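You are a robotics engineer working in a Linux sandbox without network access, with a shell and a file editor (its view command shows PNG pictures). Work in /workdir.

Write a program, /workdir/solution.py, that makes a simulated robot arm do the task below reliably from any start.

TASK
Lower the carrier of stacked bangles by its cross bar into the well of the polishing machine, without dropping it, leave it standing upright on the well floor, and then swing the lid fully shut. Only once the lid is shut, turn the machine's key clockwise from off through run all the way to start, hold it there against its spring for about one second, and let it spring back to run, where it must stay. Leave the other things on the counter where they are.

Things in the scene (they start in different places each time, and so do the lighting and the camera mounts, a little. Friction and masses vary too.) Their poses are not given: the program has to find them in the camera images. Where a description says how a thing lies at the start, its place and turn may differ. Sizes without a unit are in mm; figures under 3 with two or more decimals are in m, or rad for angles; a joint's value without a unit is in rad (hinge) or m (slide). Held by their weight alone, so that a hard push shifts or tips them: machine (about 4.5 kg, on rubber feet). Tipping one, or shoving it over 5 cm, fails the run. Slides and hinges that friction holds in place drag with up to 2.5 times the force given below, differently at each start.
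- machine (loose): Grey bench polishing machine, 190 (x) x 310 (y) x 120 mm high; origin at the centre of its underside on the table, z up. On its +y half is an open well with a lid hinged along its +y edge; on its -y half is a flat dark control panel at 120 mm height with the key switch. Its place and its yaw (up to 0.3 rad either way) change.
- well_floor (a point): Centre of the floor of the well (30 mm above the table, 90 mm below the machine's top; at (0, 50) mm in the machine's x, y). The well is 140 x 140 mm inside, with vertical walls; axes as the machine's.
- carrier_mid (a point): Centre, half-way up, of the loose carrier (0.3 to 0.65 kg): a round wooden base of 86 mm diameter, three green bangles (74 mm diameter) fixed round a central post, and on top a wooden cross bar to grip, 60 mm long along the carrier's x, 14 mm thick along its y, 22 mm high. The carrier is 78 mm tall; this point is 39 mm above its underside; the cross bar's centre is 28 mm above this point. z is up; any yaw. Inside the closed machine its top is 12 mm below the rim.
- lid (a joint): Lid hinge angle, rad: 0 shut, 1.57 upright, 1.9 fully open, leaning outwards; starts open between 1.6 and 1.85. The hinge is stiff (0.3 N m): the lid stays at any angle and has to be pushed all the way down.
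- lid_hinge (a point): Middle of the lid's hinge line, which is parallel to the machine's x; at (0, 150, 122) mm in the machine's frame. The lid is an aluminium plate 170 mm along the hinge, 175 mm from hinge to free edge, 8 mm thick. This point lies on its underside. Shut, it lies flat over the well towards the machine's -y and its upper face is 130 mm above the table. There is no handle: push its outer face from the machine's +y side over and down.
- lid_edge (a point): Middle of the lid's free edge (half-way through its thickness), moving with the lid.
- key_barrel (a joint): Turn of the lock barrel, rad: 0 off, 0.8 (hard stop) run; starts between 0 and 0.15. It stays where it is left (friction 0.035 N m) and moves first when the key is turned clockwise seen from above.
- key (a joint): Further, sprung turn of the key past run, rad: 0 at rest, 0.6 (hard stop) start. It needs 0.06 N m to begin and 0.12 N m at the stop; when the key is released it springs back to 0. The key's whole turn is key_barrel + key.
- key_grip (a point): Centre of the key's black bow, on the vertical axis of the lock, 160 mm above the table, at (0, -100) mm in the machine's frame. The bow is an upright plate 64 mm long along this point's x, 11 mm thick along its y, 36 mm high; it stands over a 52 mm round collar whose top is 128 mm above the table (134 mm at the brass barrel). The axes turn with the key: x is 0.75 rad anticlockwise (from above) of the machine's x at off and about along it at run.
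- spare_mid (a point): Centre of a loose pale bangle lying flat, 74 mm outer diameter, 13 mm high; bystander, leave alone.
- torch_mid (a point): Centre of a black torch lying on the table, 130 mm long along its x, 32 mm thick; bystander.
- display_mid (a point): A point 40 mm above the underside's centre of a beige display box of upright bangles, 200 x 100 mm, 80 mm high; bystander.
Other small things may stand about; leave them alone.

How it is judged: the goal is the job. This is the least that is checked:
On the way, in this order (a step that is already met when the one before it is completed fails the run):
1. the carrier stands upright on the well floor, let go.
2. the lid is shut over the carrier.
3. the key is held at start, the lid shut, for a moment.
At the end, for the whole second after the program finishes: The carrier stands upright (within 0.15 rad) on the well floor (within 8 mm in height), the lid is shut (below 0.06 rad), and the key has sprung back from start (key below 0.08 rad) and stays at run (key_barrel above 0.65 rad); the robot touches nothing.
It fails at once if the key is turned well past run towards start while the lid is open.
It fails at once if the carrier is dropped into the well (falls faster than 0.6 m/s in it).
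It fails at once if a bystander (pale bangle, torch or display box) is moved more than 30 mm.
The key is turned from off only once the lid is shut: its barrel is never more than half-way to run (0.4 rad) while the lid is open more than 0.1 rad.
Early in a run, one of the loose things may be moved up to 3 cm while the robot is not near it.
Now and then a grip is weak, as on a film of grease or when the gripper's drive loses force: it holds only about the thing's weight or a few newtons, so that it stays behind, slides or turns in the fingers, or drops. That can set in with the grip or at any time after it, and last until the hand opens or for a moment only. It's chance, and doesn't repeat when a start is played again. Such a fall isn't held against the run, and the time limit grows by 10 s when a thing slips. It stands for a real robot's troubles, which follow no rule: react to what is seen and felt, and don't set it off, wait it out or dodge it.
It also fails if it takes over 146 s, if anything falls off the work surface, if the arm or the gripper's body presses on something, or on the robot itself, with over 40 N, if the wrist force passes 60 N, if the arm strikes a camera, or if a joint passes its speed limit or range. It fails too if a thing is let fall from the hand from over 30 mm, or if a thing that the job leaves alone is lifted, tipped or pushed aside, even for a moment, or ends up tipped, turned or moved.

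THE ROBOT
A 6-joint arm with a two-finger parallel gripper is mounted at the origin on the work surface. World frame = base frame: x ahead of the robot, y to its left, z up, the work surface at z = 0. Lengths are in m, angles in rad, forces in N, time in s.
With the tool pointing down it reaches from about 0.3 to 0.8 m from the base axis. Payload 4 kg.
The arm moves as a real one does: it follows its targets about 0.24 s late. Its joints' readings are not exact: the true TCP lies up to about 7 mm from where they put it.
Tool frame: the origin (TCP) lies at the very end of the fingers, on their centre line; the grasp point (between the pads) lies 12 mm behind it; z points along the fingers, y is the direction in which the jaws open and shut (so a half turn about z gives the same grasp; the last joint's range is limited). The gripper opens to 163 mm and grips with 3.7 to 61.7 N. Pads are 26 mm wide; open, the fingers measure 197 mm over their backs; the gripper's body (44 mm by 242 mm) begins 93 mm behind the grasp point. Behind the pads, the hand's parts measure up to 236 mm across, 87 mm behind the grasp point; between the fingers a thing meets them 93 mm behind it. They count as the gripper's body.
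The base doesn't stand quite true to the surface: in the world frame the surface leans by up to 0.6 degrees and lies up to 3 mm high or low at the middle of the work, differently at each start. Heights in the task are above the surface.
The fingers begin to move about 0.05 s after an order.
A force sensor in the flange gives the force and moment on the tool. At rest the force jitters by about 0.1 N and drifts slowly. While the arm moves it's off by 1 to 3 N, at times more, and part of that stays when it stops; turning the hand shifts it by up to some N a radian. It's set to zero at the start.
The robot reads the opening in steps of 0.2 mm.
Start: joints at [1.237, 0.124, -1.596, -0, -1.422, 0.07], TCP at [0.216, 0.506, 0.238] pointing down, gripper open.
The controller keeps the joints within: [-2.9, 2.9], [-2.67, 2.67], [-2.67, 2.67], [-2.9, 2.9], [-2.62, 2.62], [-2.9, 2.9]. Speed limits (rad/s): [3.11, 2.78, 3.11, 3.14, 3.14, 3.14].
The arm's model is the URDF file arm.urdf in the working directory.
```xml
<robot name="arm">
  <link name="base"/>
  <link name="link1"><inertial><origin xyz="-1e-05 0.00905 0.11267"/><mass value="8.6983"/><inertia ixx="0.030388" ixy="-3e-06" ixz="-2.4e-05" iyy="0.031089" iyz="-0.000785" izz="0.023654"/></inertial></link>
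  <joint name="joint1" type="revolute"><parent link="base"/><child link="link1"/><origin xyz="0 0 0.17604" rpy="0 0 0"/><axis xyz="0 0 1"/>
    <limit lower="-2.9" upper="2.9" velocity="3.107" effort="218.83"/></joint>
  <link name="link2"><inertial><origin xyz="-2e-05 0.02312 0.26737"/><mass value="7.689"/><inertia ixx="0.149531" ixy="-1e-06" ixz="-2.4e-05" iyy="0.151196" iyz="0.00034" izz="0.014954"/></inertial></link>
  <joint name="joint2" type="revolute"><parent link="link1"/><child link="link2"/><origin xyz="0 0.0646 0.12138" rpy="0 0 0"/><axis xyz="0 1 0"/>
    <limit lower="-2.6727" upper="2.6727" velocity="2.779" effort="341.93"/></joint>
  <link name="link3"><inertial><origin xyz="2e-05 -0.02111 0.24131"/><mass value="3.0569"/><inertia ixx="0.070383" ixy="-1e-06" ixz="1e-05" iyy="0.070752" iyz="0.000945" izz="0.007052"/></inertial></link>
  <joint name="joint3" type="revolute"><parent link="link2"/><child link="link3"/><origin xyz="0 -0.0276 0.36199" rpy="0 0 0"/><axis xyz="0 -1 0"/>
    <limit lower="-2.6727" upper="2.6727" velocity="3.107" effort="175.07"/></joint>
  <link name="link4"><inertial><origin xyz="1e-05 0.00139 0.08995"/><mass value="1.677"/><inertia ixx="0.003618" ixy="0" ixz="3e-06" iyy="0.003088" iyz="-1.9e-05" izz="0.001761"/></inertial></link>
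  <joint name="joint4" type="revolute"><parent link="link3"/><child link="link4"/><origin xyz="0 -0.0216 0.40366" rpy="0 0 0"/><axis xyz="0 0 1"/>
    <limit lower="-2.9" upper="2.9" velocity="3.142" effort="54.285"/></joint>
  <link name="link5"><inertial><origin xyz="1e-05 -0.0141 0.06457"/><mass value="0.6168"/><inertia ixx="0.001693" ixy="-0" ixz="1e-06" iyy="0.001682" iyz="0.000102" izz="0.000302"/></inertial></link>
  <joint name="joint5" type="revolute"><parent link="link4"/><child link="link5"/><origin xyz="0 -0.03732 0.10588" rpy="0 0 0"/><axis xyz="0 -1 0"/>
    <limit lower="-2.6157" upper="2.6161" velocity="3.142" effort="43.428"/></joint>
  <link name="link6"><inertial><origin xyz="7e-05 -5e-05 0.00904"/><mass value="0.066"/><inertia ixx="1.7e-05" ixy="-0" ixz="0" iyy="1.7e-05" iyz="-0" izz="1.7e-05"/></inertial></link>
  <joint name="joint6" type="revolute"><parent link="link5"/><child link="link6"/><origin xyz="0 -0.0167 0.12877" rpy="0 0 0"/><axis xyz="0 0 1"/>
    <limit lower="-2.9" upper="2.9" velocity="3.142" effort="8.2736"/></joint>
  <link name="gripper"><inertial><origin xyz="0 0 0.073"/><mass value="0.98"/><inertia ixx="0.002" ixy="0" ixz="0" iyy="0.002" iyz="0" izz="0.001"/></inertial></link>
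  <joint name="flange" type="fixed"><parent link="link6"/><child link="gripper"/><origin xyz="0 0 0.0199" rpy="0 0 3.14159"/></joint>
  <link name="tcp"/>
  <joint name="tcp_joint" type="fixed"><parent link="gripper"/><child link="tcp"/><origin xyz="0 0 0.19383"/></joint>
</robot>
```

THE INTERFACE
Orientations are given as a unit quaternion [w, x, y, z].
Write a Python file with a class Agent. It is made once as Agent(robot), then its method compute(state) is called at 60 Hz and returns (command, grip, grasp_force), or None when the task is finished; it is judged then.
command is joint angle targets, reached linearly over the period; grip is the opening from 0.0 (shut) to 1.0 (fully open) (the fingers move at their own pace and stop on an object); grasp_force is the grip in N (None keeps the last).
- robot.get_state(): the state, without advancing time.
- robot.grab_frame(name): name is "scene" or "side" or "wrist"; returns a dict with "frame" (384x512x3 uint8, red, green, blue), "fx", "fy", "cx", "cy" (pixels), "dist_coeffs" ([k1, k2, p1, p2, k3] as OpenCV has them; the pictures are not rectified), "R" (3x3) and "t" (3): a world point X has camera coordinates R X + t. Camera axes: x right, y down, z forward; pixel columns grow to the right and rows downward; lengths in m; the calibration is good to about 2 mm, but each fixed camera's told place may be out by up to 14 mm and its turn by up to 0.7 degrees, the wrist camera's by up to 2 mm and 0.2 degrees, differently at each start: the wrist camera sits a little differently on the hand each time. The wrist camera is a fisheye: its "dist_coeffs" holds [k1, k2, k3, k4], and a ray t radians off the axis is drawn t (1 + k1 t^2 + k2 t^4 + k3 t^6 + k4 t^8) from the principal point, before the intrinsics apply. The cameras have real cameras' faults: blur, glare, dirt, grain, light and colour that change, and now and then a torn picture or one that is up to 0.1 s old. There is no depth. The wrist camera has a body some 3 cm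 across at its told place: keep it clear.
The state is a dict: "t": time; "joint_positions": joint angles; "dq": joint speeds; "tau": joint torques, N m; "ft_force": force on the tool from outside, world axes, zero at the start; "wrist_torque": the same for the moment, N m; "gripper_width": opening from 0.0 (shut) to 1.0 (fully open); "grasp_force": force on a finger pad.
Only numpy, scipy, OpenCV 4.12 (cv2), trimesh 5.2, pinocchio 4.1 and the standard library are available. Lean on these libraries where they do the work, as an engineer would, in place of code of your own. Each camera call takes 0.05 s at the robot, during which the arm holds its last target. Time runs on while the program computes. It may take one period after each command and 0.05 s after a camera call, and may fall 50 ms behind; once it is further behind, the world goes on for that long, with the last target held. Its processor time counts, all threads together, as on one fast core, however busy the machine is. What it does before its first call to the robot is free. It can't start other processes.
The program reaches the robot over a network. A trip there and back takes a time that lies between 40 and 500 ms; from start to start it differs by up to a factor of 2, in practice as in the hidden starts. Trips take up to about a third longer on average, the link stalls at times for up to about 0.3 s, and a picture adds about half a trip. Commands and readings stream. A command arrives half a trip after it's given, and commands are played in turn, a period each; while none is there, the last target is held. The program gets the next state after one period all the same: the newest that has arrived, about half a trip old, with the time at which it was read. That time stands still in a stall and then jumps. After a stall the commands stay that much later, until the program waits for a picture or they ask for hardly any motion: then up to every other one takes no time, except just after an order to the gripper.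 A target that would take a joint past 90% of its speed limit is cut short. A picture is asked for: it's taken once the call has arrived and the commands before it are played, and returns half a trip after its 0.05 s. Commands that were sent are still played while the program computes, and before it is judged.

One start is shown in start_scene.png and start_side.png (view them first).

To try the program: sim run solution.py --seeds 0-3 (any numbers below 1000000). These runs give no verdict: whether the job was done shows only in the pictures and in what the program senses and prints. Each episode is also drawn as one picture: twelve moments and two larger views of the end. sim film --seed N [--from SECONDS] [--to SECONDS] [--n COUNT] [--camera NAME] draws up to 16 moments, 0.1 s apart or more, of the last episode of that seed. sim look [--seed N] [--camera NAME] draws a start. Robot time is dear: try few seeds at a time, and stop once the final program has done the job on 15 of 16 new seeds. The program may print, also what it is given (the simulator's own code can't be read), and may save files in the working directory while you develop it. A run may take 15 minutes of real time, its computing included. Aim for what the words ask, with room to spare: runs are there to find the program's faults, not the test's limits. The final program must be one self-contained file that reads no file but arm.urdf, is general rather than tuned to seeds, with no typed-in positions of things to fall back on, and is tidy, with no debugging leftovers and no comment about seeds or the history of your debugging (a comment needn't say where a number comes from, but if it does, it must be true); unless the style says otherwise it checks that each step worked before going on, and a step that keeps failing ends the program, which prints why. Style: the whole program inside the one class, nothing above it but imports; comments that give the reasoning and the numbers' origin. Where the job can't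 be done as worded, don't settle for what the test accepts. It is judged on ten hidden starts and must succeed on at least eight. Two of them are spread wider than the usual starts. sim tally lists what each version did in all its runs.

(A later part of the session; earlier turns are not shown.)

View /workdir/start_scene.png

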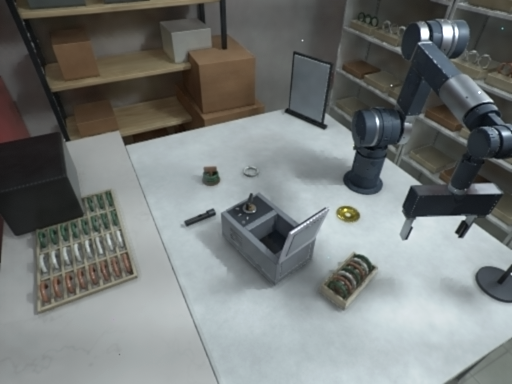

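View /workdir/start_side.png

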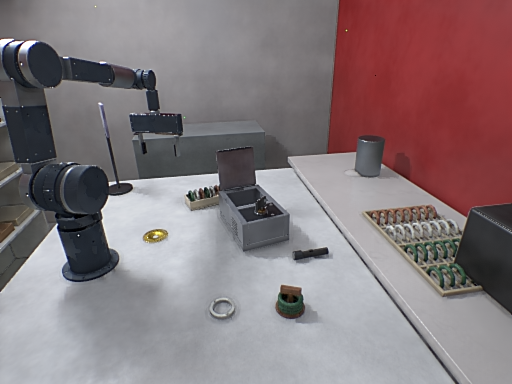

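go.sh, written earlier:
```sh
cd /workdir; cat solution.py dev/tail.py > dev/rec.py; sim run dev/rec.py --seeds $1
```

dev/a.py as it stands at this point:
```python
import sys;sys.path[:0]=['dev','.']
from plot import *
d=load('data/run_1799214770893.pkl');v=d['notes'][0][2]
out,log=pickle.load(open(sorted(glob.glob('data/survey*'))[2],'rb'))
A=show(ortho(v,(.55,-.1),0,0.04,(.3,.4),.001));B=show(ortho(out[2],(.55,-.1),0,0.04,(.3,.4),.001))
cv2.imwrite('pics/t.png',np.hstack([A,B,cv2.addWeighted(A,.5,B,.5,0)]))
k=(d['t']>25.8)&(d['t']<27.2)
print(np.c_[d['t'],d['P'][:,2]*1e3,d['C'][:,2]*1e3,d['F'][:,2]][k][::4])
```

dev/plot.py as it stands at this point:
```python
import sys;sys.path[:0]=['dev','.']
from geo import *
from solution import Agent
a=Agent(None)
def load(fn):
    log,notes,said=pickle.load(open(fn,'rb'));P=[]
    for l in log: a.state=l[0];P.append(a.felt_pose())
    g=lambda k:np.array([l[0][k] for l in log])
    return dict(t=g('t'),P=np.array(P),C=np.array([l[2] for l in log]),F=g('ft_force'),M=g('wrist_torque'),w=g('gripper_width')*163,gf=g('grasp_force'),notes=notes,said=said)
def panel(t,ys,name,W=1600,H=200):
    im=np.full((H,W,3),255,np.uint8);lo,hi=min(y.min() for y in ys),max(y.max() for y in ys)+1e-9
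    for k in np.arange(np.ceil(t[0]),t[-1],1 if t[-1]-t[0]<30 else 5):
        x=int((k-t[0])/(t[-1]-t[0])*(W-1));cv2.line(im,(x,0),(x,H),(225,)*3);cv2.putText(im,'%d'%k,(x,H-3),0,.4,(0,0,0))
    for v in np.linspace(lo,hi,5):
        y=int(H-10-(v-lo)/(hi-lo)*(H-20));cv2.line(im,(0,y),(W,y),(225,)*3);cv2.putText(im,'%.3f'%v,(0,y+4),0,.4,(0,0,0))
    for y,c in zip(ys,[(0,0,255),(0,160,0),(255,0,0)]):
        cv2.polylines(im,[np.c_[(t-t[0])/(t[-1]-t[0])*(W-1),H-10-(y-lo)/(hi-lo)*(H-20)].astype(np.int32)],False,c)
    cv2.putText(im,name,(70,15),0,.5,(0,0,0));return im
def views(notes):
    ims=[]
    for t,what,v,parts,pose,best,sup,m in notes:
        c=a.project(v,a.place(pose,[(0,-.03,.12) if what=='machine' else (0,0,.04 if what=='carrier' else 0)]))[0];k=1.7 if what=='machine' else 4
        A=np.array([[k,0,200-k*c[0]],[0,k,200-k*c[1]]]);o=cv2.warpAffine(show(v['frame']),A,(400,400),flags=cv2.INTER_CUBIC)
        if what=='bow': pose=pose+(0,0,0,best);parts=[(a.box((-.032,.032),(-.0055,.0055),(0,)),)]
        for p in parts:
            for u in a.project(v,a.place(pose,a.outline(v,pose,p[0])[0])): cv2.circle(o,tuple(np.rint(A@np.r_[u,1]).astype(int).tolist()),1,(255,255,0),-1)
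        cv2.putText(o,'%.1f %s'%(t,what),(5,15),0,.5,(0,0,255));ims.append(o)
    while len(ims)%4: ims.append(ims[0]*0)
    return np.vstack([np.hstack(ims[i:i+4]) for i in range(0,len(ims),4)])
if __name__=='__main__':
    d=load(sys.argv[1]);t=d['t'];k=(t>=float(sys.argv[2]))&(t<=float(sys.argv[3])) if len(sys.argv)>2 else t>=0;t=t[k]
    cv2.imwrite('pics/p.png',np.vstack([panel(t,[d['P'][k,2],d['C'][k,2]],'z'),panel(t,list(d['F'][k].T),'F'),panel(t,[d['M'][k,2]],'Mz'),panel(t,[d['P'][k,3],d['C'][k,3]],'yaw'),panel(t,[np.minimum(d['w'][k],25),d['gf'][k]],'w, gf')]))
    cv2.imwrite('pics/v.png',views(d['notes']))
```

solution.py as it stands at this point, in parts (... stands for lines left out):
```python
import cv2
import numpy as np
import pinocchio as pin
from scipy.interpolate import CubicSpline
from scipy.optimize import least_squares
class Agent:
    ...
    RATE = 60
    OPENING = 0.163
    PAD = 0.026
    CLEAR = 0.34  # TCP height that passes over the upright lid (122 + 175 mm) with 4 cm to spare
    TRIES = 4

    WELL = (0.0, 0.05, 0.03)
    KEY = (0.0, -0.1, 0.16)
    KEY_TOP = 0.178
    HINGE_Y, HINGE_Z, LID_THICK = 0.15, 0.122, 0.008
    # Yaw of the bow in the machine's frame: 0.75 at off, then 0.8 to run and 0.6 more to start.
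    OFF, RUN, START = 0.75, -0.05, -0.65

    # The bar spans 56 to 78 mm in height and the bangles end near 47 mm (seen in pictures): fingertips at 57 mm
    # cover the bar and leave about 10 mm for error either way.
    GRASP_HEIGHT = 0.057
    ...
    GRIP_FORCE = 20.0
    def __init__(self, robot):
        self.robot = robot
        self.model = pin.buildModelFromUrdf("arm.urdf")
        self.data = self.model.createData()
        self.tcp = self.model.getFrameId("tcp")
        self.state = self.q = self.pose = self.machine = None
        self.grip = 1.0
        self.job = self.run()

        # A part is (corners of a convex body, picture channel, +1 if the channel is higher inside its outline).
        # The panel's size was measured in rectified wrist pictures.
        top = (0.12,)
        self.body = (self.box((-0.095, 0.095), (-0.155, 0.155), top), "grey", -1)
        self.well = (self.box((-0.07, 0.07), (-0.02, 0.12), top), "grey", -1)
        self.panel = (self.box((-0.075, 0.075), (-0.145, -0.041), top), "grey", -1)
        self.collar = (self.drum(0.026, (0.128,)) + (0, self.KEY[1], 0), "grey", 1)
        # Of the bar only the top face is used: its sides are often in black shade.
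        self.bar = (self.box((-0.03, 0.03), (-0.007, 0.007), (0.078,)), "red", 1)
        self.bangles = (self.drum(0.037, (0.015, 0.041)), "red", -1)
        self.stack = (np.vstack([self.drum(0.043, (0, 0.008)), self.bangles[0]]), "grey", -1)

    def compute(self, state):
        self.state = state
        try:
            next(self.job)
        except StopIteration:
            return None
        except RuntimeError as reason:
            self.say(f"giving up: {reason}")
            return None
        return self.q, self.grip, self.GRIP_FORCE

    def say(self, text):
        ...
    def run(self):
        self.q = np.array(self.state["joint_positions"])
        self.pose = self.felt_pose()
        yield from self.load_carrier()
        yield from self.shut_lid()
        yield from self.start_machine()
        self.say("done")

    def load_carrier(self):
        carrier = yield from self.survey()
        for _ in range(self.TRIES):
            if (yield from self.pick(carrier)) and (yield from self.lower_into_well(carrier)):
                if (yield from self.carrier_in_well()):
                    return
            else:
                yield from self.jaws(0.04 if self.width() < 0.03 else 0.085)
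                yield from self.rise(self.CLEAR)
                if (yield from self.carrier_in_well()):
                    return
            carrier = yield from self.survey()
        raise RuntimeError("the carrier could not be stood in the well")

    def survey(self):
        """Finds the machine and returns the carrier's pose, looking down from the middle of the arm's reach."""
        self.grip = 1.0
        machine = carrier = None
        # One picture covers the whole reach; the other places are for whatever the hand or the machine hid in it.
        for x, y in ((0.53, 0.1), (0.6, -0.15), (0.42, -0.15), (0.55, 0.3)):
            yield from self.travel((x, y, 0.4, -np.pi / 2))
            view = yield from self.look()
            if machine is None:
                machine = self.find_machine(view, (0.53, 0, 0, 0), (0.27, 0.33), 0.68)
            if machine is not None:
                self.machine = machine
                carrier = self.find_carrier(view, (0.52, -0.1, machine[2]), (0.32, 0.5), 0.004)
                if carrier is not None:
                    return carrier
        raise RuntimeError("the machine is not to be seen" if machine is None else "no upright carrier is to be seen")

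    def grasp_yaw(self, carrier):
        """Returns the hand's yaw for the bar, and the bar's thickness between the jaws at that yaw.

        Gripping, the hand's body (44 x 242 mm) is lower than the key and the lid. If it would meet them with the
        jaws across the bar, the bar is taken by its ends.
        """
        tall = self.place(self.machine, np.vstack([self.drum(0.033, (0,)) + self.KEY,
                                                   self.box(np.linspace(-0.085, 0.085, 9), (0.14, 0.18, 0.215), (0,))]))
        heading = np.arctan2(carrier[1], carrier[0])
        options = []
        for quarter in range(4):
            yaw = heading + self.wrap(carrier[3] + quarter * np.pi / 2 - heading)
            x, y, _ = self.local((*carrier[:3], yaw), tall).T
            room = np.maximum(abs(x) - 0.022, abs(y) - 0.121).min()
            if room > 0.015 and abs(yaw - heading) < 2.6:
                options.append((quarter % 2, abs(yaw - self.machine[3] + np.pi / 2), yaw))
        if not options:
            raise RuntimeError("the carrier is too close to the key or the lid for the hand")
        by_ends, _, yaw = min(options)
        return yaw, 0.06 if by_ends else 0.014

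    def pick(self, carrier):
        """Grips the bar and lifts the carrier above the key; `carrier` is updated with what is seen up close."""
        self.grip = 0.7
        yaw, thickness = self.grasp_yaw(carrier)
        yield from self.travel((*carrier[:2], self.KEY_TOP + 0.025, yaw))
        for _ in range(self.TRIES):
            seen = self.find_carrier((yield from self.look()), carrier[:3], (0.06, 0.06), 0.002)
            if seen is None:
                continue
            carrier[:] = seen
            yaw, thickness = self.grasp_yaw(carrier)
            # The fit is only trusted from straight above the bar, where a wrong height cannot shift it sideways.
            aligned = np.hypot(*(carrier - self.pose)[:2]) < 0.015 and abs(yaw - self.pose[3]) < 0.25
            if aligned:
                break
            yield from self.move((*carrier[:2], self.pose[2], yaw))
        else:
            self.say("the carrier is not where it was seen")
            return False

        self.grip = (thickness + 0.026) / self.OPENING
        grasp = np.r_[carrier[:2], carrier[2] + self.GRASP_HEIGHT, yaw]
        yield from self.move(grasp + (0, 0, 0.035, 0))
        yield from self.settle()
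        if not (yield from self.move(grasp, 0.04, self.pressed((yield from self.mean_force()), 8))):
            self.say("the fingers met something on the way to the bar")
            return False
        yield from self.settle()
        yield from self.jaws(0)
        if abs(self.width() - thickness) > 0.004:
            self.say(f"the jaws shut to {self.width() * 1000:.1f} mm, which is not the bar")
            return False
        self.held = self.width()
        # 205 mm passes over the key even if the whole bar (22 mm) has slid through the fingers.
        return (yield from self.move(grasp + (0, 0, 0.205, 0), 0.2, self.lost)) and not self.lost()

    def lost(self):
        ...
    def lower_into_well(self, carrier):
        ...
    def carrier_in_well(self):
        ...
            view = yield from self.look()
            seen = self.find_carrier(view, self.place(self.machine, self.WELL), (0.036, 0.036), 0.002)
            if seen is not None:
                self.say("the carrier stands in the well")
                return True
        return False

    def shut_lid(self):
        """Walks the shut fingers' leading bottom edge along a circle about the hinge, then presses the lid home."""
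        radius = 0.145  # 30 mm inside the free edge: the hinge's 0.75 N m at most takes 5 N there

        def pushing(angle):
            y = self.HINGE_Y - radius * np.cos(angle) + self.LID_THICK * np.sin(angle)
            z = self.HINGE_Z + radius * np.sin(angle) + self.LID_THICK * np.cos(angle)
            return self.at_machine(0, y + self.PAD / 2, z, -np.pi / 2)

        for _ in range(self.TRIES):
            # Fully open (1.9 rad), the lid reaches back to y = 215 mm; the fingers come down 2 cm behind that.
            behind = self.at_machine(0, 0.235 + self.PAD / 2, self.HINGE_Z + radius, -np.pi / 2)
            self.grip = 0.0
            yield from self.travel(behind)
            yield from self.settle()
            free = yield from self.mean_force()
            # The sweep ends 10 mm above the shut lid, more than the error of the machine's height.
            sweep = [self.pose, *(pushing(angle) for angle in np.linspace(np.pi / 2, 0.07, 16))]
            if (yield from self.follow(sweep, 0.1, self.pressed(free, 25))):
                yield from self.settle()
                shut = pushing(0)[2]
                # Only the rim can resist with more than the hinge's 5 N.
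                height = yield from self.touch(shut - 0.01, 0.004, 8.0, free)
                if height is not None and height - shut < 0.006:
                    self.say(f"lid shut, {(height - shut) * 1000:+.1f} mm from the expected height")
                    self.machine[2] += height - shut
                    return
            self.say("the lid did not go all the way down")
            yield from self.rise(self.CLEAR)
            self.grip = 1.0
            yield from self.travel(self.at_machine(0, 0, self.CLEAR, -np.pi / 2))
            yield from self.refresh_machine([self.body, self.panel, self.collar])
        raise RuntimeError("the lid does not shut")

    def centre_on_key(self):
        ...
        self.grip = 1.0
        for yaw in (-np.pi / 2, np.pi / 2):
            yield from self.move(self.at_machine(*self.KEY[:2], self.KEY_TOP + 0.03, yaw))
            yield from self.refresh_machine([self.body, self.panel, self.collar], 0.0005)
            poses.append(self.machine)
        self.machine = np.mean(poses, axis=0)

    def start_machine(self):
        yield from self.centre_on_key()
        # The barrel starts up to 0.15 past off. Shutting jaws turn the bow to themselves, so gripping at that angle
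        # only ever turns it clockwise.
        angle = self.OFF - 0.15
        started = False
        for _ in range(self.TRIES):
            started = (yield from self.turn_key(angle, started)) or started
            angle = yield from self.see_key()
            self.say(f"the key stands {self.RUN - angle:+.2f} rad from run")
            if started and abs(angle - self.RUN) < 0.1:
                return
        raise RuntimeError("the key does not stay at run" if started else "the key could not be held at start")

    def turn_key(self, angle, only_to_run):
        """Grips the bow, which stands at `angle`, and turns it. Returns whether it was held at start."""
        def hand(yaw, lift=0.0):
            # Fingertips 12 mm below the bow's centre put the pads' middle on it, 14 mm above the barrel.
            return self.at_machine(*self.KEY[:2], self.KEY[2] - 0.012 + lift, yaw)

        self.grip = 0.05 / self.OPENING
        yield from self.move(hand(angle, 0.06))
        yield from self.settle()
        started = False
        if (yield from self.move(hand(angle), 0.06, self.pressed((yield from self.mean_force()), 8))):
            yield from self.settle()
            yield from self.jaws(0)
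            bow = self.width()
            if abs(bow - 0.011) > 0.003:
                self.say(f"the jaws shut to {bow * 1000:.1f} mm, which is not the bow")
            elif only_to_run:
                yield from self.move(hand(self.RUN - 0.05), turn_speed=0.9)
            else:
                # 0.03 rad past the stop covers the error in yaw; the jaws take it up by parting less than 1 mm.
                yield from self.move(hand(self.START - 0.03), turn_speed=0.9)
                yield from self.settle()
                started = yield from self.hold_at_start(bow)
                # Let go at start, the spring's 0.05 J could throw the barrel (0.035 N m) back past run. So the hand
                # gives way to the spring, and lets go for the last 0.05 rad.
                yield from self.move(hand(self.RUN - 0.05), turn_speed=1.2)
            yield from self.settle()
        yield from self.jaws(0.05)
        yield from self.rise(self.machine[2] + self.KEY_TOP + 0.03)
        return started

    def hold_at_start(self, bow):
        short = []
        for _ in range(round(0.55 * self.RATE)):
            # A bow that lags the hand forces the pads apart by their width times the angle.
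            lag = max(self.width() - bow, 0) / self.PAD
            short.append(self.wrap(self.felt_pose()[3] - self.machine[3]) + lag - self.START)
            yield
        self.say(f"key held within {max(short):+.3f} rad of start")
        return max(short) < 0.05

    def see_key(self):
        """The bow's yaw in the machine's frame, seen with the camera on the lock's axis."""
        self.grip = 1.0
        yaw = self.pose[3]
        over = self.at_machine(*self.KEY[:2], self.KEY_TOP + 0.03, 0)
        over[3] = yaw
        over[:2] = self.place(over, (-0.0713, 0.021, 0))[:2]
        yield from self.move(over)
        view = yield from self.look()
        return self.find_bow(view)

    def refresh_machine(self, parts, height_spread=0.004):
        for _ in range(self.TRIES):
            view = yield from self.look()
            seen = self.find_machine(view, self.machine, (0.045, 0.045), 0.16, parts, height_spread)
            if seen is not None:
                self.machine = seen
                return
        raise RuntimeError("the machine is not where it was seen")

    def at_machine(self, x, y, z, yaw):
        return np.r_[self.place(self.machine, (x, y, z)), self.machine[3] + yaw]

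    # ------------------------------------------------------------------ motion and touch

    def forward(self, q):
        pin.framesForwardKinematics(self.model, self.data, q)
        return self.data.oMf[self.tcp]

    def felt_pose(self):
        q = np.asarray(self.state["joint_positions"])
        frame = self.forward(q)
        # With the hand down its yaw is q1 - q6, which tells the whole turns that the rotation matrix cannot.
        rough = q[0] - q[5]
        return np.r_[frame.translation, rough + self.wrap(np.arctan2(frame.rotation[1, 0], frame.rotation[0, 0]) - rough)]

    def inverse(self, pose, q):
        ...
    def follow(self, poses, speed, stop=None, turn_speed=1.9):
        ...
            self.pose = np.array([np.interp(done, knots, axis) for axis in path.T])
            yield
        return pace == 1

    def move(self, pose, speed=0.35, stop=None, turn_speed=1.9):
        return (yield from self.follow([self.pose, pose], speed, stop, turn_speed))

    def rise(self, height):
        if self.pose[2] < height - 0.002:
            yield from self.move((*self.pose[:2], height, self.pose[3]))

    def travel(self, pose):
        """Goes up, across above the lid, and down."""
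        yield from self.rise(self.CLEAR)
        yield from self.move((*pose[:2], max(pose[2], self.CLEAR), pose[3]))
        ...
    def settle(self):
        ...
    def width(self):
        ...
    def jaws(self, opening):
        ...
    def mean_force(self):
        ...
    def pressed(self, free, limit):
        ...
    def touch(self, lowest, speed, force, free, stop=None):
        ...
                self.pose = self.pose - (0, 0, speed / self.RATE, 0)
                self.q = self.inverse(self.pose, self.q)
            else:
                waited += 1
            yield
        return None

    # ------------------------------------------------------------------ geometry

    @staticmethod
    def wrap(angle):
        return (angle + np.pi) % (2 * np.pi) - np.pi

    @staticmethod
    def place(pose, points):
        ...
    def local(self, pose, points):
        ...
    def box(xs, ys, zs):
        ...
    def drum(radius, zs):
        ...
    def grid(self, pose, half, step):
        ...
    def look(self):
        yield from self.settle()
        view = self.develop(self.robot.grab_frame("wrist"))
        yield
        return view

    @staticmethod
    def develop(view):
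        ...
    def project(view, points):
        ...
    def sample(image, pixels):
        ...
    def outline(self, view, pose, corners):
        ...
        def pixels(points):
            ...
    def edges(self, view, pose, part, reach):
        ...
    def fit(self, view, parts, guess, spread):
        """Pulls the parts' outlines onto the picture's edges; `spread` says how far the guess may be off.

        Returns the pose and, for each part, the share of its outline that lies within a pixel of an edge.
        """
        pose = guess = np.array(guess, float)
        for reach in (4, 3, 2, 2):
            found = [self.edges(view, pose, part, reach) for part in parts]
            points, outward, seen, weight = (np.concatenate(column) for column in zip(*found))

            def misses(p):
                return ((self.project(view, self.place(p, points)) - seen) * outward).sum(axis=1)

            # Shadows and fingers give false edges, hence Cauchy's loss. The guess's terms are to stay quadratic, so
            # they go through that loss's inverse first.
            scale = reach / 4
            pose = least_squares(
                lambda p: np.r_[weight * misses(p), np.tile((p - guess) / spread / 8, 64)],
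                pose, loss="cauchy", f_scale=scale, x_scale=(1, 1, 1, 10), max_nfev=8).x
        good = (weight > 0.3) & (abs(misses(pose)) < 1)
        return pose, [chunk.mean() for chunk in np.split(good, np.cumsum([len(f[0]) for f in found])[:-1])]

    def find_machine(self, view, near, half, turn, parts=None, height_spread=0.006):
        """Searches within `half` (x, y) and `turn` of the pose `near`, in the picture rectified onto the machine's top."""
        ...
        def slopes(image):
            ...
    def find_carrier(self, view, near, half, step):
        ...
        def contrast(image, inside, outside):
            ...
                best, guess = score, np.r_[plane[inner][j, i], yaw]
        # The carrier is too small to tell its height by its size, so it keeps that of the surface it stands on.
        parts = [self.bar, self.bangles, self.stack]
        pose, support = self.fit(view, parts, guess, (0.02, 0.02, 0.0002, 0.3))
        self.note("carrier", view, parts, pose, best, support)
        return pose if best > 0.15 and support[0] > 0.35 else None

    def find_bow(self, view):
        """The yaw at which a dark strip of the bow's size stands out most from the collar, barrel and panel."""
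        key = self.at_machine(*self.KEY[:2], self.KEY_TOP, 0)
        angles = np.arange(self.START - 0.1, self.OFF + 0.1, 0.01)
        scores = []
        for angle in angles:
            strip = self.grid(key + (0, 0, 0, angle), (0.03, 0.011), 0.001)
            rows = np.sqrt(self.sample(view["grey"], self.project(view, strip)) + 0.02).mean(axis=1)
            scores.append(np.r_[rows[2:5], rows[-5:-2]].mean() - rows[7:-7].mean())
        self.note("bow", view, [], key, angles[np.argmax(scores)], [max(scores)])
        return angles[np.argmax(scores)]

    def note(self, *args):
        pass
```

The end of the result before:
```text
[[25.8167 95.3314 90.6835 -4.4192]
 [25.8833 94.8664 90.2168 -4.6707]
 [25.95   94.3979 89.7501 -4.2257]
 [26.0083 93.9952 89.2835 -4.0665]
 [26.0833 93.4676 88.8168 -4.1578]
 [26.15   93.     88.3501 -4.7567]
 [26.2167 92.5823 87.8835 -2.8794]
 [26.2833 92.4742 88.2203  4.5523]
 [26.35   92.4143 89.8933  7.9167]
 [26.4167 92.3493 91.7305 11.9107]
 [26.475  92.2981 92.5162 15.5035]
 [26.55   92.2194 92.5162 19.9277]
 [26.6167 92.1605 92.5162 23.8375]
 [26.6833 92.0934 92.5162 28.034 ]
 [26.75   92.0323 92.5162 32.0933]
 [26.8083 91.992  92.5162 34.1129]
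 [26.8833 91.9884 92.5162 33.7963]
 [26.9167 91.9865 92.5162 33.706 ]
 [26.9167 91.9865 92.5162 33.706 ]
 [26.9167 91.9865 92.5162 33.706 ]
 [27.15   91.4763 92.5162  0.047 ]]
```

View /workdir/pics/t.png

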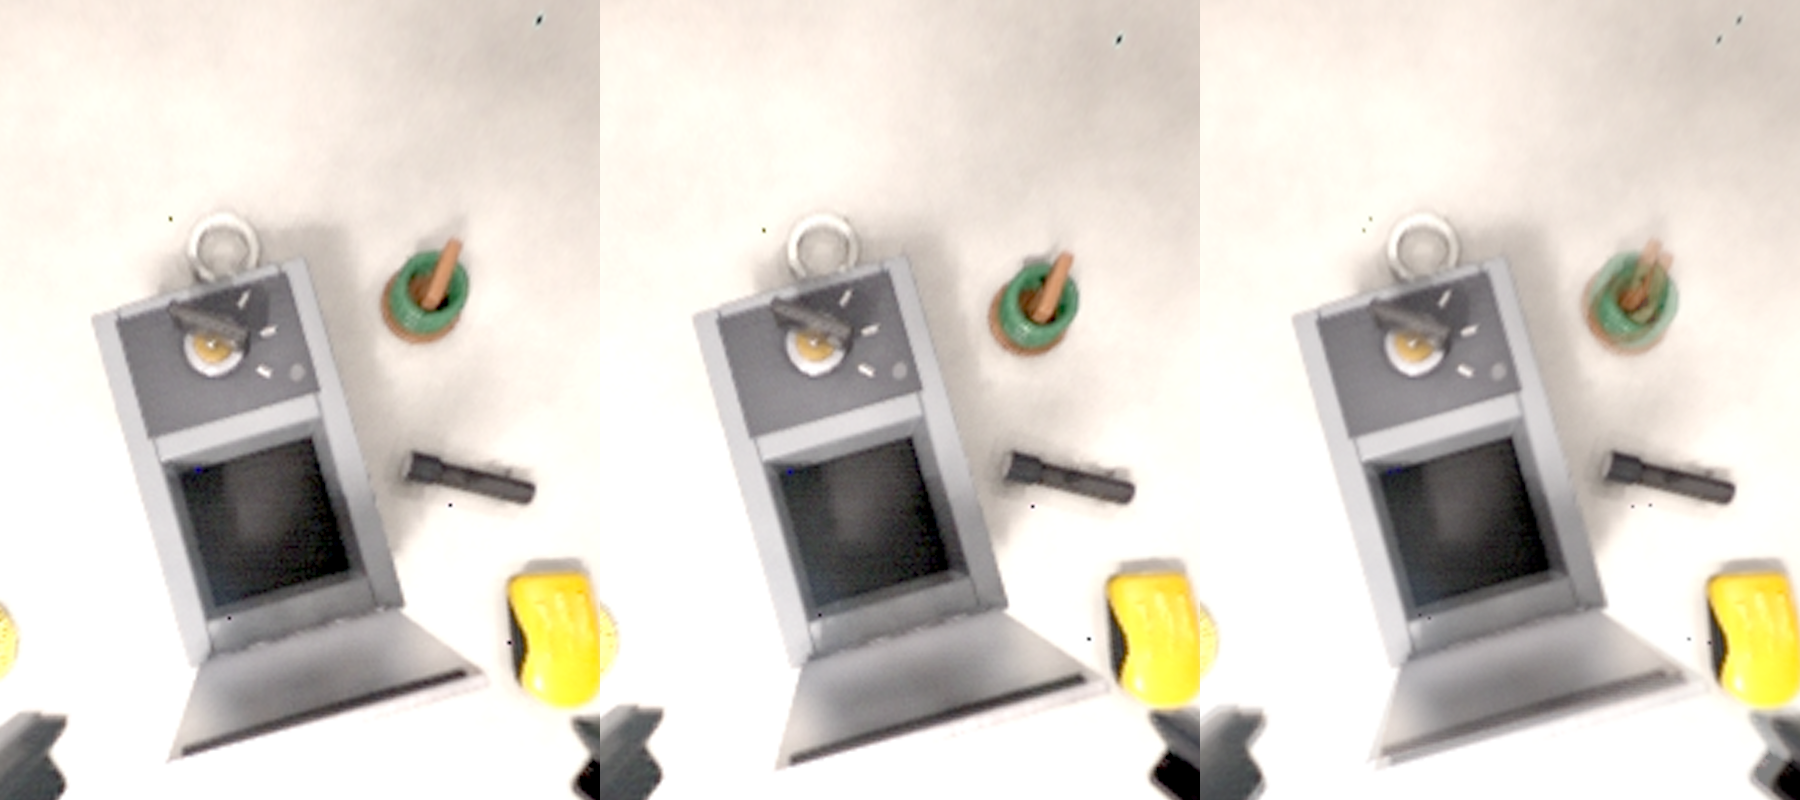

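```bash
cd /workdir; cat > dev/edit.py <<'E'
s=open('solution.py').read()
def rep(a,b):
    global s
    assert s.count(a)==1,(s.count(a),a); s=s.replace(a,b)
def between(a,b,new):
    global s
    i=s.index(a);j=s.index(b,i);s=s[:i]+new+s[j:]
rep("self.state = self.q = self.pose = self.machine = None\n        self.grip = 1.0\n","self.state = self.q = self.pose = None\n        self.readings = []\n        self.grip = 1.0\n        self.machine = None  # its pose\n        self.camera = None  # the wrist camera's place in the frame of the hand's pose\n        self.held = None  # the jaws' opening on the bar\n")
rep("        self.state = state\n","        self.state = state\n        self.readings.append(state)\n")
rep("self.pose = self.felt_pose()\n","self.pose = self.felt_pose(self.state)\n")
rep('''    def felt_pose(self):
        q = np.asarray(self.state["joint_positions"])''','''    def felt_pose(self, state):
        q = np.asarray(state["joint_positions"])''')
between("    def load_carrier","    def survey",'''    def load_carrier(self):
        for _ in range(self.TRIES):
            carrier = yield from self.survey()
            if (yield from self.pick(carrier)):
                yield from self.lower_into_well()
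            # 24 mm of play frees the bar and keeps the fingers' backs off the well's walls.
            yield from self.jaws(min(self.width() + 0.024, self.OPENING))
            # A carrier that slipped out over the machine may have landed upright in the well, too.
            near_well = np.hypot(*(self.pose - self.at_machine(*self.WELL, 0))[:2]) < 0.15
            if near_well and (yield from self.carrier_in_well()):
                return
        raise RuntimeError("the carrier could not be stood in the well")

''')
rep('''                if carrier is not None:
                    return carrier
        raise RuntimeError("the machine is not to be seen" if machine is None else "no upright carrier is to be seen")''',
'''                if carrier is not None and (abs(self.local(machine, carrier[:3])[:2]) > (0.095, 0.155)).any():
                    return carrier
        raise RuntimeError("the machine is not to be seen" if machine is None else "no carrier stands on the counter")''')
between("            room = np.maximum","        return yaw, 0.06",'''            room = min(np.maximum(abs(x) - 0.022, abs(y) - 0.121).min(),
                       np.hypot(x - self.camera[0], y - self.camera[1]).min() - 0.02)
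            if room > 0.01 and abs(yaw - heading) < 2.6:
                # Best is room for the machine to have been shifted 3 cm, then the flat faces, then a short turn.
                options.append((room < 0.04, quarter % 2, abs(yaw - self.machine[3] + np.pi / 2), yaw))
        if not options:
            raise RuntimeError("the carrier is too close to the key or the lid for the hand")
        _, by_ends, _, yaw = min(options)
''')
between("    def pick","        self.grip = (thickness",'''    def pick(self, carrier):
        """Grips the bar and lifts the carrier. Returns whether it hangs in the hand."""
        self.grip = 0.7
        yaw, thickness = self.grasp_yaw(carrier)
        yield from self.travel((*carrier[:2], carrier[2] + self.KEY_TOP + 0.025, yaw))
        for _ in range(self.TRIES):
            carrier = yield from self.measure(lambda view: self.find_carrier(view, carrier[:3], (0.06, 0.06), 0.002))
            if carrier is None:
                self.say("the carrier is not where it was seen")
                return False
            yaw, thickness = self.grasp_yaw(carrier)
            # The fit is only trusted from above the bar, where an error in height hardly shifts it sideways.
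            if np.hypot(*(carrier - self.pose)[:2]) < 0.015 and abs(yaw - self.pose[3]) < 0.25:
                break
            yield from self.move((*carrier[:2], self.pose[2], yaw))
        else:
            self.say("the hand does not get in line with the bar")
            return False

''')
between("        # 205 mm passes","    def shut_lid",'''        # The lift clears the key (or the lid, coming from behind it) even if the whole 22 mm of bar slides through.
        behind_lid = self.local(self.machine, carrier[:3])[1] > 0.08
        if not (yield from self.move(grasp + (0, 0, 0.33 if behind_lid else 0.205, 0), 0.2, self.lost)):
            self.say("the carrier slipped out in the lift")
            return False
        return True

    def lost(self):
        return abs(self.width() - self.held) > 0.005

    def lower_into_well(self):
        """Ends with the carrier's weight on the floor, or wherever it was found to have slipped out."""
        def over_well():
            # Jaws along the hinge keep the hand's long body off the lid; the camera goes on the key's side.
            return self.at_machine(*self.WELL[:2], self.pose[2] - self.machine[2], -np.pi / 2)

        height = None
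        if (yield from self.move(over_well(), 0.25, self.lost)):
            # The machine may have been shifted since the survey.
            yield from self.refresh_machine([self.body, self.well, self.panel, self.collar], 0.004)
            yield from self.move(over_well())
            seated = self.machine[2] + self.WELL[2] + self.GRASP_HEIGHT
            # The fast part ends early enough for a carrier that has slid down in the grip, or has just left it.
            if not self.lost() and (yield from self.move((*self.pose[:2], seated + 0.03, self.pose[3]), 0.15, self.lost)):
                yield from self.settle()
                # 2 N is two thirds of the lightest carrier's weight.
                height = yield from self.touch(seated, 2.0, (yield from self.mean_force()), self.lost)
        if height is not None:
            self.say(f"carrier set down {(height - seated) * 1000:+.1f} mm from the expected height")
        elif self.lost():
            self.say("the carrier slipped out")
        else:
            raise RuntimeError("no floor is felt under the carrier")

    def carrier_in_well(self):
        """Looks down into the well for an upright carrier, first from near by and then from straight above."""
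        yield from self.rise(self.machine[2] + 0.2, 0.15)
        self.grip = 1.0
        for y, z in ((0.08, self.pose[2] - self.machine[2]), (0.08, self.CLEAR), (0.12, self.CLEAR)):
            yield from self.move(self.at_machine(0, y, z, -np.pi / 2))
            view = yield from self.look()
            # The base has 27 mm of play each way.
            if self.find_carrier(view, self.place(self.machine, self.WELL), (0.036, 0.036), 0.002) is not None:
                self.say("the carrier stands in the well")
                return True
        return False

''')
rep("# The sweep ends 10 mm above the shut lid, more than the error of the machine's height.","# The sweep ends 7 mm above the shut lid, more than the error of the machine's height.")
rep("np.linspace(np.pi / 2, 0.07, 16)","np.linspace(np.pi / 2, 0.05, 16)")
rep("self.touch(shut - 0.01, 0.004, 8.0, free)","self.touch(shut, 8.0, free)")
rep("yield from self.refresh_machine([self.body, self.panel, self.collar])","yield from self.refresh_machine([self.body, self.panel, self.collar], 0.004)")
between("    def start_machine","    def at_machine",'''    def start_machine(self):
        yield from self.centre_on_key()
        # The barrel starts up to 0.15 past off. Shutting jaws turn the bow to themselves, so gripping at that angle
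        # only ever turns it clockwise.
        angle = self.OFF - 0.15
        started = False
        for _ in range(self.TRIES):
            if (yield from self.grip_key(angle)):
                if not started:
                    started = yield from self.hold_at_start()
                else:
                    yield from self.move(self.on_key(self.RUN - 0.05), turn_speed=0.9)
                    yield from self.settle()
            yield from self.jaws(0.05)
            angle = yield from self.see_key()
            self.say(f"the key stands {self.RUN - angle:+.2f} rad from run")
            if started and abs(angle - self.RUN) < 0.08:
                return
        raise RuntimeError("the key does not stay at run" if started else "the key could not be held at start")

    def on_key(self, yaw, lift=0.0):
        # Fingertips 12 mm below the bow's centre put the pads' middle on it and stay 14 mm above the barrel.
        return self.at_machine(*self.KEY[:2], self.KEY[2] - 0.012 + lift, yaw)

    def grip_key(self, angle):
        self.grip = 0.05 / self.OPENING
        yield from self.move(self.on_key(angle, 0.06))
        yield from self.settle()
        if not (yield from self.move(self.on_key(angle), 0.06, self.pressed((yield from self.mean_force()), 8))):
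            self.say("the fingers met something on the way to the key")
            return False
        yield from self.settle()
        yield from self.jaws(0)
        if abs(self.width() - self.BOW) > 0.003:
            self.say(f"the jaws shut to {self.width() * 1000:.1f} mm, which is not the bow")
            return False
        return True

    def hold_at_start(self):
        """Turns the gripped key to start, holds it, and lets the spring bring it back. Returns whether it was there."""
        first = len(self.readings)
        # 0.03 rad past the stop covers the error in yaw; the grip yields to that at about 0.4 N m.
        yield from self.move(self.on_key(self.START - 0.03), turn_speed=0.9)
        # The slow ends of the two turns add about 0.35 s at the stop.
        for _ in range(round(0.75 * self.RATE)):
            yield
        # Let go at start, the spring's 0.05 J could throw the barrel (0.035 N m) back past run. So the hand gives
        # way to the spring, and lets go for the last 0.05 rad.
        yield from self.move(self.on_key(self.RUN - 0.05), turn_speed=1.2)
        yield from self.settle()

        def at_start(state):
            # A bow that lags the hand forces the pads apart by their width times the angle.
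            lag = abs(state["gripper_width"] * self.OPENING - self.BOW) / self.PAD
            return self.felt_pose(state)[3] - self.machine[3] + lag < self.START + 0.03

        readings = self.readings[first:]
        spell = longest = 0.0
        for before, after in zip(readings, readings[1:]):
            spell = spell + after["t"] - before["t"] if at_start(after) else 0.0
            longest = max(longest, spell)
        self.say(f"key held at start for {longest:.2f} s")
        return longest > 0.8

    def see_key(self):
        """The bow's yaw in the machine's frame, seen with the camera on the lock's axis."""
        yield from self.rise(self.on_key(0, 0.06)[2])
        self.grip = 1.0
        over = self.on_key(self.pose[3] - self.machine[3], 0.06)
        over[:2] = self.place(over, -self.camera)[:2]
        yield from self.move(over)
        bow = yield from self.measure(self.find_bow)
        if bow is None:
            raise RuntimeError("the key's bow is not to be seen")
        return bow[3] - self.machine[3]

    def refresh_machine(self, parts, height_spread):
        seen = yield from self.measure(
            lambda view: self.find_machine(view, self.machine, (0.045, 0.045), 0.16, parts, height_spread))
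        if seen is None:
            raise RuntimeError("the machine is not where it was seen")
        self.machine = seen

''')
rep("    KEY_TOP = 0.178\n","    KEY_TOP, BOW = 0.178, 0.011\n")
rep('''    def rise(self, height):
        if self.pose[2] < height - 0.002:
            yield from self.move((*self.pose[:2], height, self.pose[3]))''','''    def rise(self, height, speed=0.35):
        if self.pose[2] < height - 0.002:
            yield from self.move((*self.pose[:2], height, self.pose[3]), speed)''')
between("    def touch","    # ------------------------------------------------------------------ geometry",'''    def touch(self, expected, force, free, stop=None):
        """Creeps down until something pushes back with `force`, and returns the TCP's height then.

        Returns None if `stop` ends it or nothing is there 12 mm below the expected height. The arm is as stiff as
        10 N/mm (measured) and a contact is heard of up to a second late, so the target may only lead the latest
        reading by a set distance. That bounds the overshoot whatever the link's delay: 15 N near the expected
        height and 30 N well above it.
        """
        sag = self.felt_pose(self.state)[2] - self.pose[2]
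        felt = 0
        for _ in range(20 * self.RATE):
            height = self.felt_pose(self.state)[2] - sag
            if height < expected - 0.012 or (stop and stop()):
                break
            felt = felt + 1 if self.state["ft_force"][2] - free[2] > force else 0
            if felt == 3:
                yield from self.move((*self.pose[:2], height, self.pose[3]))
                yield from self.settle()
                return height + sag
            lead = 0.003 if height > expected + 0.007 else 0.0015
            self.pose[2] = min(self.pose[2], max(self.pose[2] - 0.006 / self.RATE, height - lead))
            self.q = self.inverse(self.pose, self.q)
            yield
        return None

''')
rep('''        yield
        return view

''','''        self.camera = self.local(self.pose, -view["R"].T @ view["t"])
        yield
        return view

    def measure(self, find):
        """The mean of two poses from separate pictures that agree, so that one torn picture misleads nothing."""
        poses = []
        for _ in range(5):
            pose = find((yield from self.look()))
            if pose is None:
                continue
            for other in poses:
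                # A bar looks the same after half a turn.
                gap = np.r_[pose[:3] - other[:3], self.wrap(2 * (pose[3] - other[3])) / 2]
                if np.hypot(*gap[:2]) < 0.002 and abs(gap[3]) < 0.07:
                    return other + gap / 2
            poses.append(pose)
        return None

''')
rep('''            # Shadows and fingers give false edges, hence Cauchy's loss. The guess's terms are to stay quadratic, so
            # they go through that loss's inverse first.
            scale = reach / 4
            pose = least_squares(
                lambda p: np.r_[weight * misses(p), np.tile((p - guess) / spread / 8, 64)],
                pose, loss="cauchy", f_scale=scale,''','''            # Shadows and fingers give false edges, hence Cauchy's loss. The pull of the guess is split into 64 terms
            # of an eighth each: the same sum of squares, but too small for that loss to discard.
            pose = least_squares(
                lambda p: np.r_[weight * misses(p), np.tile((p - guess) / spread / 8, 64)],
                pose, loss="cauchy", f_scale=reach / 4,''')
between("    def find_bow","    def note",'''    def find_bow(self, view):
        """The pose at which a dark strip of the bow's size stands out most from the collar, barrel and panel."""
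        # Rows are 1 mm apart: 9 inside the 11 mm bow against 3 on either side, tried up to 3 mm off the axis.
        profile = np.r_[np.full(3, 1 / 6), 0, 0, np.full(9, -1 / 9), 0, 0, np.full(3, 1 / 6)]
        best, pose = 0.0, None
        for angle in np.arange(self.START - 0.1, self.OFF + 0.1, 0.01):
            bow = self.at_machine(*self.KEY[:2], self.KEY_TOP, angle)
            strip = self.sample(view["grey"], self.project(view, self.grid(bow, (0.03, 0.012), 0.001)))
            score = np.correlate(np.sqrt(strip + 0.02).mean(axis=1), profile).max()
            if score > best:
                best, pose = score, bow
        self.note("bow", view, [], pose, best, [])
        return pose

''')
open('solution.py','w').write(s)
E
python dev/edit.py; sed -i 's/a.state=l\[0\];P.append(a.felt_pose())/P.append(a.felt_pose(l[0]))/; s/pose=pose+(0,0,0,best);//' dev/plot.py
cat > dev/a.py <<'E'
import sys;sys.path[:0]=['dev','.']
from plot import *
a.note=lambda w,v,p,pose,b,s:print(w,pose,round(b,2),np.round(s,2))
for fn in sorted(glob.glob('data/survey*')):
    out,log=pickle.load(open(fn,'rb'))
    for f in out[2:4]:
        v=a.develop(f);a.find_carrier(v,(.52,.35,0),(.32,.3),.004);a.find_carrier(v,(.8,0.2,0),(.15,.3),.004)
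d=load('data/run_1799214770893.pkl');n=d['notes'][-1];a.machine=n[-1];print(a.find_bow(a.develop(n[2]))[3]-a.machine[3])
E
python dev/a.py; bash dev/go.sh 1-3
```

```text
carrier [ 0.6623  0.1502 -0.      2.1042] 0.1 [0.   0.   0.21]
carrier [ 0.6655  0.1567 -0.      2.2038] 0.09 [0.   0.   0.25]
carrier [0.4127 0.499  0.     1.5434] 0.4 [0.35 0.15 0.46]
carrier [0.6417 0.1452 0.     2.6086] 0.08 [0.   0.   0.27]
carrier [ 0.4678  0.319  -0.      0.072 ] 0.05 [0.08 0.   0.21]
carrier [ 0.8981  0.1192 -0.      1.5807] 0.03 [0.46 0.24 0.15]
carrier [ 0.554   0.4887 -0.      1.2294] 0.35 [0.24 0.28 0.23]
carrier [0.9207 0.1143 0.     1.5845] 0.03 [0.41 0.   0.15]
carrier [ 0.4161  0.3926 -0.      2.0744] 0.19 [0.38 0.06 0.25]
carrier [0.7746 0.5149 0.     0.7875] 0.04 [0.   0.08 0.23]
carrier [0.484  0.4349 0.     1.5116] 0.19 [0.51 0.31 0.4 ]
carrier [ 0.8194  0.0981 -0.      1.3251] 0.0 [0.95 0.   0.23]
carrier [0.4578 0.185  0.     0.3411] 0.25 [0.24 0.07 0.18]
carrier [ 0.6884 -0.096  -0.      1.6734] 0.06 [0.   0.01 0.21]
carrier [0.4602 0.3829 0.     0.3409] 0.16 [0.49 0.06 0.32]
carrier [ 0.6412 -0.0919 -0.      2.2631] 0.1 [0.   0.17 0.21]
bow [ 0.473  -0.1264  0.1846 -0.3056] 0.13 []
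-0.02999999999999936
seed 1: ran (72.68 s, 0.55 s of it while the program computed)
  peaks (forces smoothed over 0.04 s; joint_speed as a share of its limit): {'wrist_N': 19.22, 'joint_speed': 0.6}
  printed:
       5.2   machine [0.5225 0.0306 0.0064 0.2828] 0.75 [0.91 0.91 0.94 0.68]
       5.2   carrier [ 0.5857 -0.3967  0.0064  2.552 ] 0.52 [1.   0.46 0.9 ]
      10.4   carrier [ 0.5751 -0.4246  0.0064  2.5747] 0.21 [0.54 0.11 0.96]
      11.0   carrier [ 0.575  -0.4246  0.0064  2.5786] 0.19 [0.54 0.11 0.96]
      12.8   carrier [ 0.5748 -0.4252  0.0065  2.5528] 0.26 [0.86 0.18 0.89]
      13.4   carrier [ 0.5747 -0.4252  0.0065  2.5689] 0.27 [0.92 0.18 0.93]
      24.4   machine [0.5226 0.0292 0.0044 0.2837] 0.74 [0.8  0.64 0.84 0.63]
      25.1   machine [0.5225 0.0292 0.0044 0.2837] 0.74 [0.81 0.64 0.87 0.66]
      33.5 s  carrier set down +2.3 mm from the expected height
      37.2   carrier [0.5087 0.0785 0.0344 1.8365] 0.78 [0.81 0.54 0.  ]
      37.2 s  the carrier stands in the well
      48.8 s  lid shut, +0.1 mm from the expected height
      51.8   machine [0.5222 0.0278 0.0045 0.2828] 0.50 [0.57 0.66 0.51]
      52.4   machine [0.5221 0.0278 0.0045 0.2831] 0.50 [0.58 0.65 0.49]
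      56.5   machine [0.5222 0.026  0.0044 0.2826] 0.67 [0.8  0.72 0.41]
      57.1   machine [0.5223 0.026  0.0043 0.2825] 0.67 [0.78 0.61 0.41]
      66.9 s  key held at start for 1.13 s
      70.4   bow [ 0.5501 -0.0691  0.1824  0.2428] 0.10 []
      71.0   bow [ 0.5501 -0.0691  0.1824  0.2628] 0.11 []
      71.0 s  the key stands -0.02 rad from run
      71.0 s  done
    data/run_1799214996327.pkl
seed 2: ran (83.12 s, 0.56 s of it while the program computed)
  peaks (forces smoothed over 0.04 s; joint_speed as a share of its limit): {'wrist_N': 20.19, 'joint_speed': 0.6}
  printed:
       5.0   machine [ 0.5807  0.0979  0.0027 -0.2355] 0.71 [0.78 1.   1.   0.9 ]
       5.0   carrier [ 5.5070e-01 -1.7750e-01  2.7000e-03  3.0808e+00] 0.50 [0.62 0.68 1.  ]
       8.9   carrier [ 0.5516 -0.1806  0.0026 -0.0891] 0.58 [0.78 0.92 0.93]
       9.4   carrier [ 0.5516 -0.1806  0.0026 -0.1044] 0.58 [0.86 0.9  0.89]
      18.6   machine [ 0.591   0.125   0.0023 -0.2343] 0.67 [0.79 0.61 1.   0.85]
      19.1   machine [ 0.591   0.125   0.0024 -0.2346] 0.67 [0.79 0.66 1.   0.85]
      27.2 s  carrier set down +3.5 mm from the expected height
      30.5   carrier [0.6018 0.1743 0.0323 2.8999] 0.48 [0.62 0.85 0.  ]
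      30.5 s  the carrier stands in the well
      41.3 s  lid shut, +1.7 mm from the expected height
      44.0   machine [ 0.5912  0.1245  0.0031 -0.2336] 0.52 [0.54 0.92 0.8 ]
      44.5   machine [ 0.5912  0.1245  0.0031 -0.2336] 0.52 [0.55 0.96 0.83]
      48.3   machine [ 0.5938  0.1211  0.0027 -0.2371] 0.65 [0.78 0.98 0.76]
      48.8   machine [ 0.5938  0.1211  0.0027 -0.2369] 0.65 [0.79 0.98 0.8 ]
      58.5 s  key held at start for 1.13 s
      61.7   bow [ 0.5692  0.0256  0.1809 -0.1853] 0.09 []
      62.2   bow [ 0.5692  0.0256  0.1809 -0.1953] 0.09 []
      62.2 s  the key stands -0.10 rad from run
      71.4   bow [ 0.5692  0.0256  0.1809 -0.1453] 0.09 []
      71.9   bow [ 0.5692  0.0256  0.1809 -0.1953] 0.09 []
      71.9 s  the key stands -0.12 rad from run
      81.0   bow [ 0.5692  0.0256  0.1809 -0.2453] 0.10 []
      81.5   bow [ 0.5692  0.0256  0.1809 -0.2653] 0.09 []
      81.5 s  the key stands -0.03 rad from run
      81.5 s  done
    data/run_1799215000720.pkl
seed 3: ran (76.3 s, 0.55 s of it while the program computed)
  peaks (forces smoothed over 0.04 s; joint_speed as a share of its limit): {'wrist_N': 24.28, 'joint_speed': 0.6}
  printed:
       5.3   machine [0.4175 0.1347 0.0018 0.0583] 0.49 [0.47 0.95 1.   0.85]
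       5.3   carrier [ 0.5949 -0.2554  0.0018  0.3491] 0.65 [0.49 0.54 0.96]
      10.2   carrier [ 0.5738 -0.2583  0.0018  0.4268] 0.85 [0.89 0.45 0.98]
      10.9   carrier [ 0.5739 -0.2583  0.0018  0.428 ] 0.85 [0.89 0.49 0.99]
      12.9   carrier [ 0.5737 -0.2584  0.0018  0.4298] 0.87 [0.89 0.55 0.92]
      13.6   carrier [ 0.5736 -0.2583  0.0018  0.425 ] 0.87 [0.89 0.59 0.96]
      24.7   machine [0.4175 0.1352 0.001  0.0579] 0.66 [0.76 0.71 1.   0.76]
      25.4   machine [0.4175 0.1352 0.001  0.0578] 0.66 [0.76 0.64 1.   0.76]
      35.1 s  carrier set down +0.9 mm from the expected height
      39.0   carrier [0.4136 0.1861 0.031  1.6457] 0.90 [0.89 0.65 0.  ]
      39.0 s  the carrier stands in the well
      51.2 s  lid shut, -0.9 mm from the expected height
      54.3   machine [0.4177 0.1338 0.0005 0.0556] 0.35 [0.48 0.7  0.8 ]
      55.1   machine [0.4178 0.1338 0.0005 0.055 ] 0.35 [0.49 0.72 0.8 ]
      59.3   machine [0.4191 0.1342 0.0006 0.0573] 0.65 [0.77 0.88 0.78]
      60.0   machine [0.4191 0.1342 0.0006 0.0572] 0.65 [0.76 0.87 0.83]
      70.1 s  key held at start for 1.13 s
      73.8   bow [ 0.4241  0.0342  0.1786 -0.0137] 0.18 []
      74.6   bow [ 0.4241  0.0342  0.1786 -0.0137] 0.18 []
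      74.6 s  the key stands +0.02 rad from run
      74.6 s  done
    data/run_1799214997629.pkl
seed 1 drawn, picture: /workdir/pics/film_9_1.png
seed 2 drawn, picture: /workdir/pics/film_9_2.png
seed 3 drawn, picture: /workdir/pics/film_9_3.png
3 run
```

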